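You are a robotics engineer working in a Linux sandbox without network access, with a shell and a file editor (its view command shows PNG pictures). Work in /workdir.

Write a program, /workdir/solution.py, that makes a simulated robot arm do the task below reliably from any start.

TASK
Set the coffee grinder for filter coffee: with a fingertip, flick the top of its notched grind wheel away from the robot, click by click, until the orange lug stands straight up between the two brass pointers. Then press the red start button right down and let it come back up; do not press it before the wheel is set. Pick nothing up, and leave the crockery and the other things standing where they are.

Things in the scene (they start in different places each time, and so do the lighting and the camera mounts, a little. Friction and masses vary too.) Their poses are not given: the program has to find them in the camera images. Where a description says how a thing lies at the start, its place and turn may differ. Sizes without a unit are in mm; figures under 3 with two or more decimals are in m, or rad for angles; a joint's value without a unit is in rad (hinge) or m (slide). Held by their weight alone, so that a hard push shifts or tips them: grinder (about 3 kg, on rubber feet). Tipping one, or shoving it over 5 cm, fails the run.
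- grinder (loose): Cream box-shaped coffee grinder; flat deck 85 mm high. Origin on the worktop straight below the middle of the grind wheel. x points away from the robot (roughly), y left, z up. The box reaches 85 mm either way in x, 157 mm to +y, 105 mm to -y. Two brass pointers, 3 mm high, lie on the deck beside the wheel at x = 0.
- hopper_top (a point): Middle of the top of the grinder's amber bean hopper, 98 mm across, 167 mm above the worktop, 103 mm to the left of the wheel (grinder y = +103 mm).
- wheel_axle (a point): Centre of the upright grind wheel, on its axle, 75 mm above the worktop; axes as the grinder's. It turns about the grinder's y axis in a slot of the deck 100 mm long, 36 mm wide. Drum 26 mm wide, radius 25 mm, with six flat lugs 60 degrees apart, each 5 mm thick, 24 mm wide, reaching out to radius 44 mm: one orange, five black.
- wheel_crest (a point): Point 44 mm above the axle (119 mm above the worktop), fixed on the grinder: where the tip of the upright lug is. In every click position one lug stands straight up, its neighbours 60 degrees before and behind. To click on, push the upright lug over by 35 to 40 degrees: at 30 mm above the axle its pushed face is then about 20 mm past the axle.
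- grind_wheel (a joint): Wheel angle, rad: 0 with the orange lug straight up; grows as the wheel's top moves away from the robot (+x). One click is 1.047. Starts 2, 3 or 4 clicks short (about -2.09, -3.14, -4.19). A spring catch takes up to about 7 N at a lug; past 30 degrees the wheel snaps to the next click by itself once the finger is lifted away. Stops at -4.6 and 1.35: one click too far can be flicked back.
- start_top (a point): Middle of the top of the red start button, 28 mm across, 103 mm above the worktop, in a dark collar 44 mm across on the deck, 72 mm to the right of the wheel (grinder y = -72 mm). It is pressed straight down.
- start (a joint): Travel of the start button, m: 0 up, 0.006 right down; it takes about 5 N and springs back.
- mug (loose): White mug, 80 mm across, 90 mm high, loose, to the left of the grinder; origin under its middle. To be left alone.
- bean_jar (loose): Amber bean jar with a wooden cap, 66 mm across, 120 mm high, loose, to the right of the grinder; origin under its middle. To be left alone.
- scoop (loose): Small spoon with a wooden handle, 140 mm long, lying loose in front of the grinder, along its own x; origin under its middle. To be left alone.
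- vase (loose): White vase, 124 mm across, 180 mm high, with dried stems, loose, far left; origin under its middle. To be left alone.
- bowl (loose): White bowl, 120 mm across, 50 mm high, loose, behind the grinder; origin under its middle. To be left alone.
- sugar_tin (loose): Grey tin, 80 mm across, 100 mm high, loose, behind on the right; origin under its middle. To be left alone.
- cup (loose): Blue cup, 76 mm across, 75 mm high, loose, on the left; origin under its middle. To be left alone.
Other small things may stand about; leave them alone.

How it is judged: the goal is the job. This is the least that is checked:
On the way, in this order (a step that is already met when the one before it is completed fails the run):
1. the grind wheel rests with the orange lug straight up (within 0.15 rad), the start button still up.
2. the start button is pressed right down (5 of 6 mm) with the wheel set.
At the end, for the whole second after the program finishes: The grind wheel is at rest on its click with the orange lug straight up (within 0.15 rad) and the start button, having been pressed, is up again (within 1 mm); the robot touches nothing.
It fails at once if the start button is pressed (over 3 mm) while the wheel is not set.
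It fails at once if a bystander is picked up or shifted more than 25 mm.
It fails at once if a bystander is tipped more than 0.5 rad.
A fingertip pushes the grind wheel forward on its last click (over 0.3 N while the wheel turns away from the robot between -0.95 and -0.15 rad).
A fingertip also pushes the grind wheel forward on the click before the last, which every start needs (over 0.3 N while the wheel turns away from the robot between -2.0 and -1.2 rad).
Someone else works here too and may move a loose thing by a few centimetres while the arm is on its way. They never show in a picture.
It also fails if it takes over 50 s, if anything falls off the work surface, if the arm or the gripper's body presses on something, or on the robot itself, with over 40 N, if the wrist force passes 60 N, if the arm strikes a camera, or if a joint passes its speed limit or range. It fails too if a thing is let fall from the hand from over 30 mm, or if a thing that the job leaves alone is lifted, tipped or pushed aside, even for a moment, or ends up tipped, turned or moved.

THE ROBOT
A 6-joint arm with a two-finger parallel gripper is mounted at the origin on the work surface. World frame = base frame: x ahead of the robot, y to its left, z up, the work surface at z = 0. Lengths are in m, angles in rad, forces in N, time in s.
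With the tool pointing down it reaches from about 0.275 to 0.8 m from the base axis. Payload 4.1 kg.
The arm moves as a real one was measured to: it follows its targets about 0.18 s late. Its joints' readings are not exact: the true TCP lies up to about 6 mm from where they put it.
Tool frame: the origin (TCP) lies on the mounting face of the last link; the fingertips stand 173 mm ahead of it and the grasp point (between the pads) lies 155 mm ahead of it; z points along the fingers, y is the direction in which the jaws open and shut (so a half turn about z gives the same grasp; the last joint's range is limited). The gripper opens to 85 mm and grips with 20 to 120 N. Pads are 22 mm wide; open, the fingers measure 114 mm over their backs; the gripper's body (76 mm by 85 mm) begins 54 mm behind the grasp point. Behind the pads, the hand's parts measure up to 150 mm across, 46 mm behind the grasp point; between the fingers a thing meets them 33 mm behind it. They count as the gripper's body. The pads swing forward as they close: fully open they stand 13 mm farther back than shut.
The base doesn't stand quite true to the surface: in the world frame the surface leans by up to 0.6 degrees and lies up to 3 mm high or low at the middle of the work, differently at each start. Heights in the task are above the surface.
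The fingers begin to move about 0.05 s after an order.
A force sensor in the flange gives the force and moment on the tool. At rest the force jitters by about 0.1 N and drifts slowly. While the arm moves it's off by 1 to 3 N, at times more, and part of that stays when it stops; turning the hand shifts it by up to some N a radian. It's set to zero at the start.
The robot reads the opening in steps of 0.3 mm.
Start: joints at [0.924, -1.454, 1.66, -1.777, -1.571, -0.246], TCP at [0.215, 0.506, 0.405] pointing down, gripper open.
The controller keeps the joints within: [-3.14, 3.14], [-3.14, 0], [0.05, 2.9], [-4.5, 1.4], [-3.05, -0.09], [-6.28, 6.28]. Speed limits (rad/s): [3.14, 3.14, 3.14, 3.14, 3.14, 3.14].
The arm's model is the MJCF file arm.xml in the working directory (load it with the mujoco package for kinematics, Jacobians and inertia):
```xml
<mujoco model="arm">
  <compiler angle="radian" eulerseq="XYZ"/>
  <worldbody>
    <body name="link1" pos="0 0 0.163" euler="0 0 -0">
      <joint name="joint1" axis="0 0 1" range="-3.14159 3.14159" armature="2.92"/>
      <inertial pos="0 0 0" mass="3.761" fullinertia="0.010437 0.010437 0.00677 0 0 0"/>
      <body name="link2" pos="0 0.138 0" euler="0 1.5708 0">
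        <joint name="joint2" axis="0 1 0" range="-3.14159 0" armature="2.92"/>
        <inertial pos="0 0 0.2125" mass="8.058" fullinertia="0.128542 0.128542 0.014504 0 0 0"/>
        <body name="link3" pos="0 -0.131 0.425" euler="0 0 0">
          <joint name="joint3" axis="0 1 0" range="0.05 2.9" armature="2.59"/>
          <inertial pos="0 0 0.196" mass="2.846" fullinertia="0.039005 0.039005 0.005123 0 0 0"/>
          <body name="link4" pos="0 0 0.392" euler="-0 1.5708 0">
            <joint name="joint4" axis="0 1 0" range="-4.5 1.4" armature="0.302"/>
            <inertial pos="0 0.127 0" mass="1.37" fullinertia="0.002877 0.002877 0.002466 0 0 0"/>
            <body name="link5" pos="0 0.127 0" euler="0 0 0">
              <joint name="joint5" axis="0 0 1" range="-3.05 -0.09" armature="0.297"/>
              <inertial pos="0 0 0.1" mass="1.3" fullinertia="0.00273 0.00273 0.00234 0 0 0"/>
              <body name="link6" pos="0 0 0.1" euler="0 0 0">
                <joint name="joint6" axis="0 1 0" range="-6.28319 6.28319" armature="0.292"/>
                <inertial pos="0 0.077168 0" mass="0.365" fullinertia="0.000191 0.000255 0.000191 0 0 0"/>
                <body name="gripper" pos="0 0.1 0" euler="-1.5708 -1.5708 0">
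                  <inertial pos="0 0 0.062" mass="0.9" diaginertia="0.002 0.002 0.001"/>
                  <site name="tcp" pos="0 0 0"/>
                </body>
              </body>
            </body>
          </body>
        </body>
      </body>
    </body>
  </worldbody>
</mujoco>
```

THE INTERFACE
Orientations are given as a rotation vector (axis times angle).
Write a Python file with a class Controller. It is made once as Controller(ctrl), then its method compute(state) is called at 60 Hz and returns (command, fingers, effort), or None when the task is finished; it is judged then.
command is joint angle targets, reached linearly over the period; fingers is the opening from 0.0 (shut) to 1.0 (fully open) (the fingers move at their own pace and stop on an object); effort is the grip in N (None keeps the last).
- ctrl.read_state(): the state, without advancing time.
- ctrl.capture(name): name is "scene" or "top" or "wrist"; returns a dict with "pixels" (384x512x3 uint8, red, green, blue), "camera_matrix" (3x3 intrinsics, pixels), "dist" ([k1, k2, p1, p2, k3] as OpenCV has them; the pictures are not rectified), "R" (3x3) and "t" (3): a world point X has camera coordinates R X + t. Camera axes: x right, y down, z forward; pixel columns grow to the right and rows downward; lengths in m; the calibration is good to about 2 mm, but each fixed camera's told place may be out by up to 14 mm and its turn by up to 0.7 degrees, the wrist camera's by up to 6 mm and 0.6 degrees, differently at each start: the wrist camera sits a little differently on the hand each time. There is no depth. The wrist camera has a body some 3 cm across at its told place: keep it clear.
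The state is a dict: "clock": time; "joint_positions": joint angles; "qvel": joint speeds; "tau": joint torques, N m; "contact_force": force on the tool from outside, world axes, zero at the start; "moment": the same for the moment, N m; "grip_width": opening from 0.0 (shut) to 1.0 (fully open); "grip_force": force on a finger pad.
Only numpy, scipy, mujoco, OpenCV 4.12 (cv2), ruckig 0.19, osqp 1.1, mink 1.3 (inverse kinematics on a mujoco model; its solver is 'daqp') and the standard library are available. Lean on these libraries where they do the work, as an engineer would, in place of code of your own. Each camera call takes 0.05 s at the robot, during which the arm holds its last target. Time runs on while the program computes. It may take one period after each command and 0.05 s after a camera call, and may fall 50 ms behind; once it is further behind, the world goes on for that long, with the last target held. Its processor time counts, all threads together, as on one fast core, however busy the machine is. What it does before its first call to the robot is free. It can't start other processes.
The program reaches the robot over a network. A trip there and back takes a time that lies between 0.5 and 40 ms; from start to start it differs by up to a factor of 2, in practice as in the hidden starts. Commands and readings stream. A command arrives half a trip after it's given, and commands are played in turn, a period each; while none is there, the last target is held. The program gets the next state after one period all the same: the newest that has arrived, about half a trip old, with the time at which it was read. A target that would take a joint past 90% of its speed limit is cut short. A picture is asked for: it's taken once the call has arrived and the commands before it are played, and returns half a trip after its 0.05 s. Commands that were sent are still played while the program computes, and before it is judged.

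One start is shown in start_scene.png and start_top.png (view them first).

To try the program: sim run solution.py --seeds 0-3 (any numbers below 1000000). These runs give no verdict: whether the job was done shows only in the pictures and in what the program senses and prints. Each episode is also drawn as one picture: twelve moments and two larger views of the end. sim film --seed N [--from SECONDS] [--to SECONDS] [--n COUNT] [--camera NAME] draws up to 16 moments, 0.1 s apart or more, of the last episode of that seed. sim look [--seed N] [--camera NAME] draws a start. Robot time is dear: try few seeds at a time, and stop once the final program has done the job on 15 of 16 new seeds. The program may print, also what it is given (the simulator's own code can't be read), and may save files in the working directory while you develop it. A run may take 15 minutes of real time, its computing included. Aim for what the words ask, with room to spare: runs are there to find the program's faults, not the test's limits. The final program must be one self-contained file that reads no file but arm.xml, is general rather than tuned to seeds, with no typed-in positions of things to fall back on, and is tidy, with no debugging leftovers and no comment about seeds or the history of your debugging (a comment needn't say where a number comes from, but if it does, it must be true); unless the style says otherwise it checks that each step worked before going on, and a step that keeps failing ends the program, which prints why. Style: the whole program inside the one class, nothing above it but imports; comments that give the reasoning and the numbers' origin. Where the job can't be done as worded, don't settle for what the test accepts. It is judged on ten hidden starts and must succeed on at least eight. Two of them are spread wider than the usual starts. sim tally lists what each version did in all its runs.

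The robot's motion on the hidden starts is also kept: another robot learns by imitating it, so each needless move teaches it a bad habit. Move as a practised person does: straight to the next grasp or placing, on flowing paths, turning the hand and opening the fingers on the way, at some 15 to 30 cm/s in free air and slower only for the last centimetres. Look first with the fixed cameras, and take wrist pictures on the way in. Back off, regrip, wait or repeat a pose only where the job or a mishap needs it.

View /workdir/start_scene.png

View /workdir/start_top.png

```bash
cd /workdir; ls -la; sim --help; nproc; python -V
```

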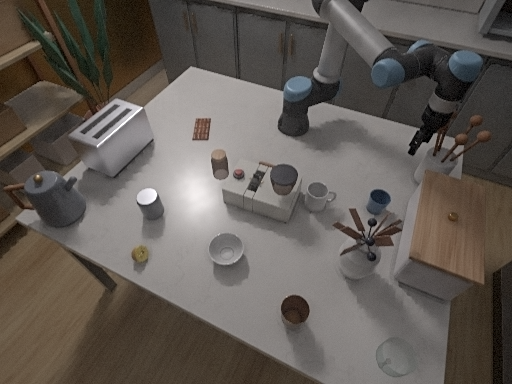

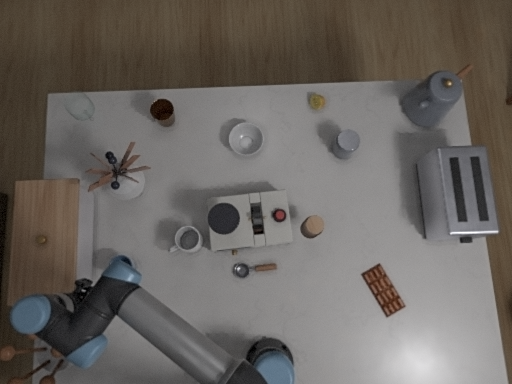

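```text
total 540
drwxr-xr-x  3 agent agent   4096 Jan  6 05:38 .
drwxr-xr-x 23 root  root    4096 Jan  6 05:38 ..
-rw-r--r--  1 agent agent   1903 Jan  1  1970 arm.xml
drwxr-xr-x  2 agent agent   4096 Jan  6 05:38 pics
-rw-r--r--  1 agent agent 288704 Jan  1  1970 start_scene.png
-rw-r--r--  1 agent agent 243690 Jan  1  1970 start_top.png
usage: sim [-h] {run,look,film,tally} ...

positional arguments:
  {run,look,film,tally}

options:
  -h, --help            show this help message and exit
4
Python 3.13.15
```

```bash
cd /workdir; sim run --help; sim look --help; sim film --help; ls pics; sim look --seed 1 --camera wrist; python -c "
import cv2
a=cv2.imread('start_top.png');b=cv2.imread('start_scene.png');print(a.shape)
import numpy as np
cv2.imwrite('z.png',np.hstack([cv2.resize(a[160:290,180:330],None,fx=5,fy=5,interpolation=cv2.INTER_CUBIC),cv2.resize(b[120:250,190:340],None,fx=5,fy=5,interpolation=cv2.INTER_CUBIC)]))"
```

View /workdir/z.png

```text
usage: sim run [-h] [--seeds SEEDS] [--film] program

positional arguments:
  program

options:
  -h, --help     show this help message and exit
  --seeds SEEDS
  --film
usage: sim look [-h] [--seed SEED] [--camera CAMERA]

options:
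  -h, --help       show this help message and exit
  --seed SEED
  --camera CAMERA
usage: sim film [-h] [--seed SEED] [--from START] [--to STOP] [--n N]
                [--camera CAMERA]

options:
  -h, --help       show this help message and exit
  --seed SEED
  --from START
  --to STOP
  --n N
  --camera CAMERA
picture: /workdir/pics/look_1.png
(384, 512, 3)
```

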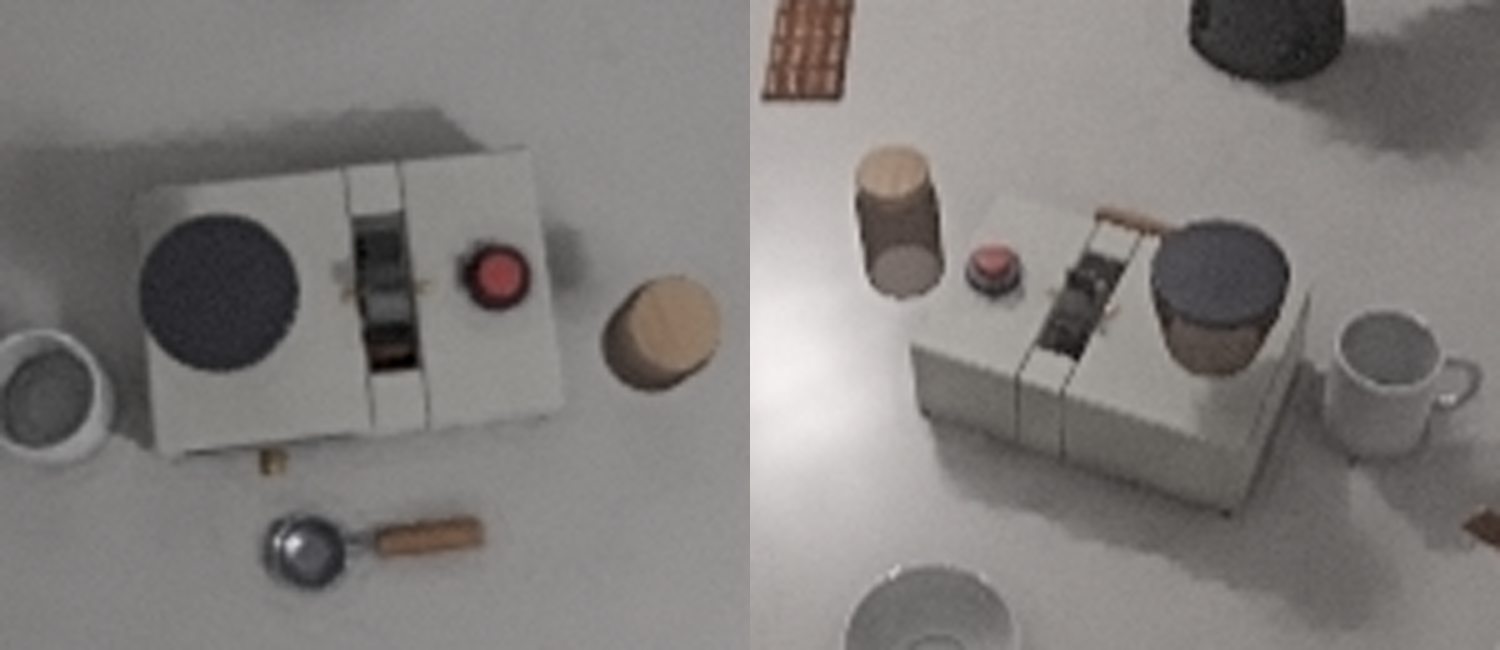

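```bash
cd /workdir; cp pics/look_1.png w1.png; for s in 0 1 2 3 4 5 6 7 8; do sim look --seed $s --camera top >/dev/null; cp pics/look_$s.png pics/top_$s.png; done; python -c "
import cv2,numpy as np
I=[cv2.imread(f'pics/top_{s}.png') for s in range(9)];print(I[0].shape)
cv2.imwrite('z.png',np.vstack([np.hstack(I[i*3:i*3+3]) for i in range(3)]))"
```

View /workdir/z.png

View /workdir/w1.png

```text
cp: cannot stat 'pics/look_0.png': No such file or directory
[ WARN:0@0.009] global loadsave.cpp:275 findDecoder imread_('pics/top_0.png'): can't open/read file: check file path/integrity
Traceback (most recent call last):
  File "<string>", line 3, in <module>
    I=[cv2.imread(f'pics/top_{s}.png') for s in range(9)];print(I[0].shape)
                                                                ^^^^^^^^^^
AttributeError: 'NoneType' object has no attribute 'shape'
```

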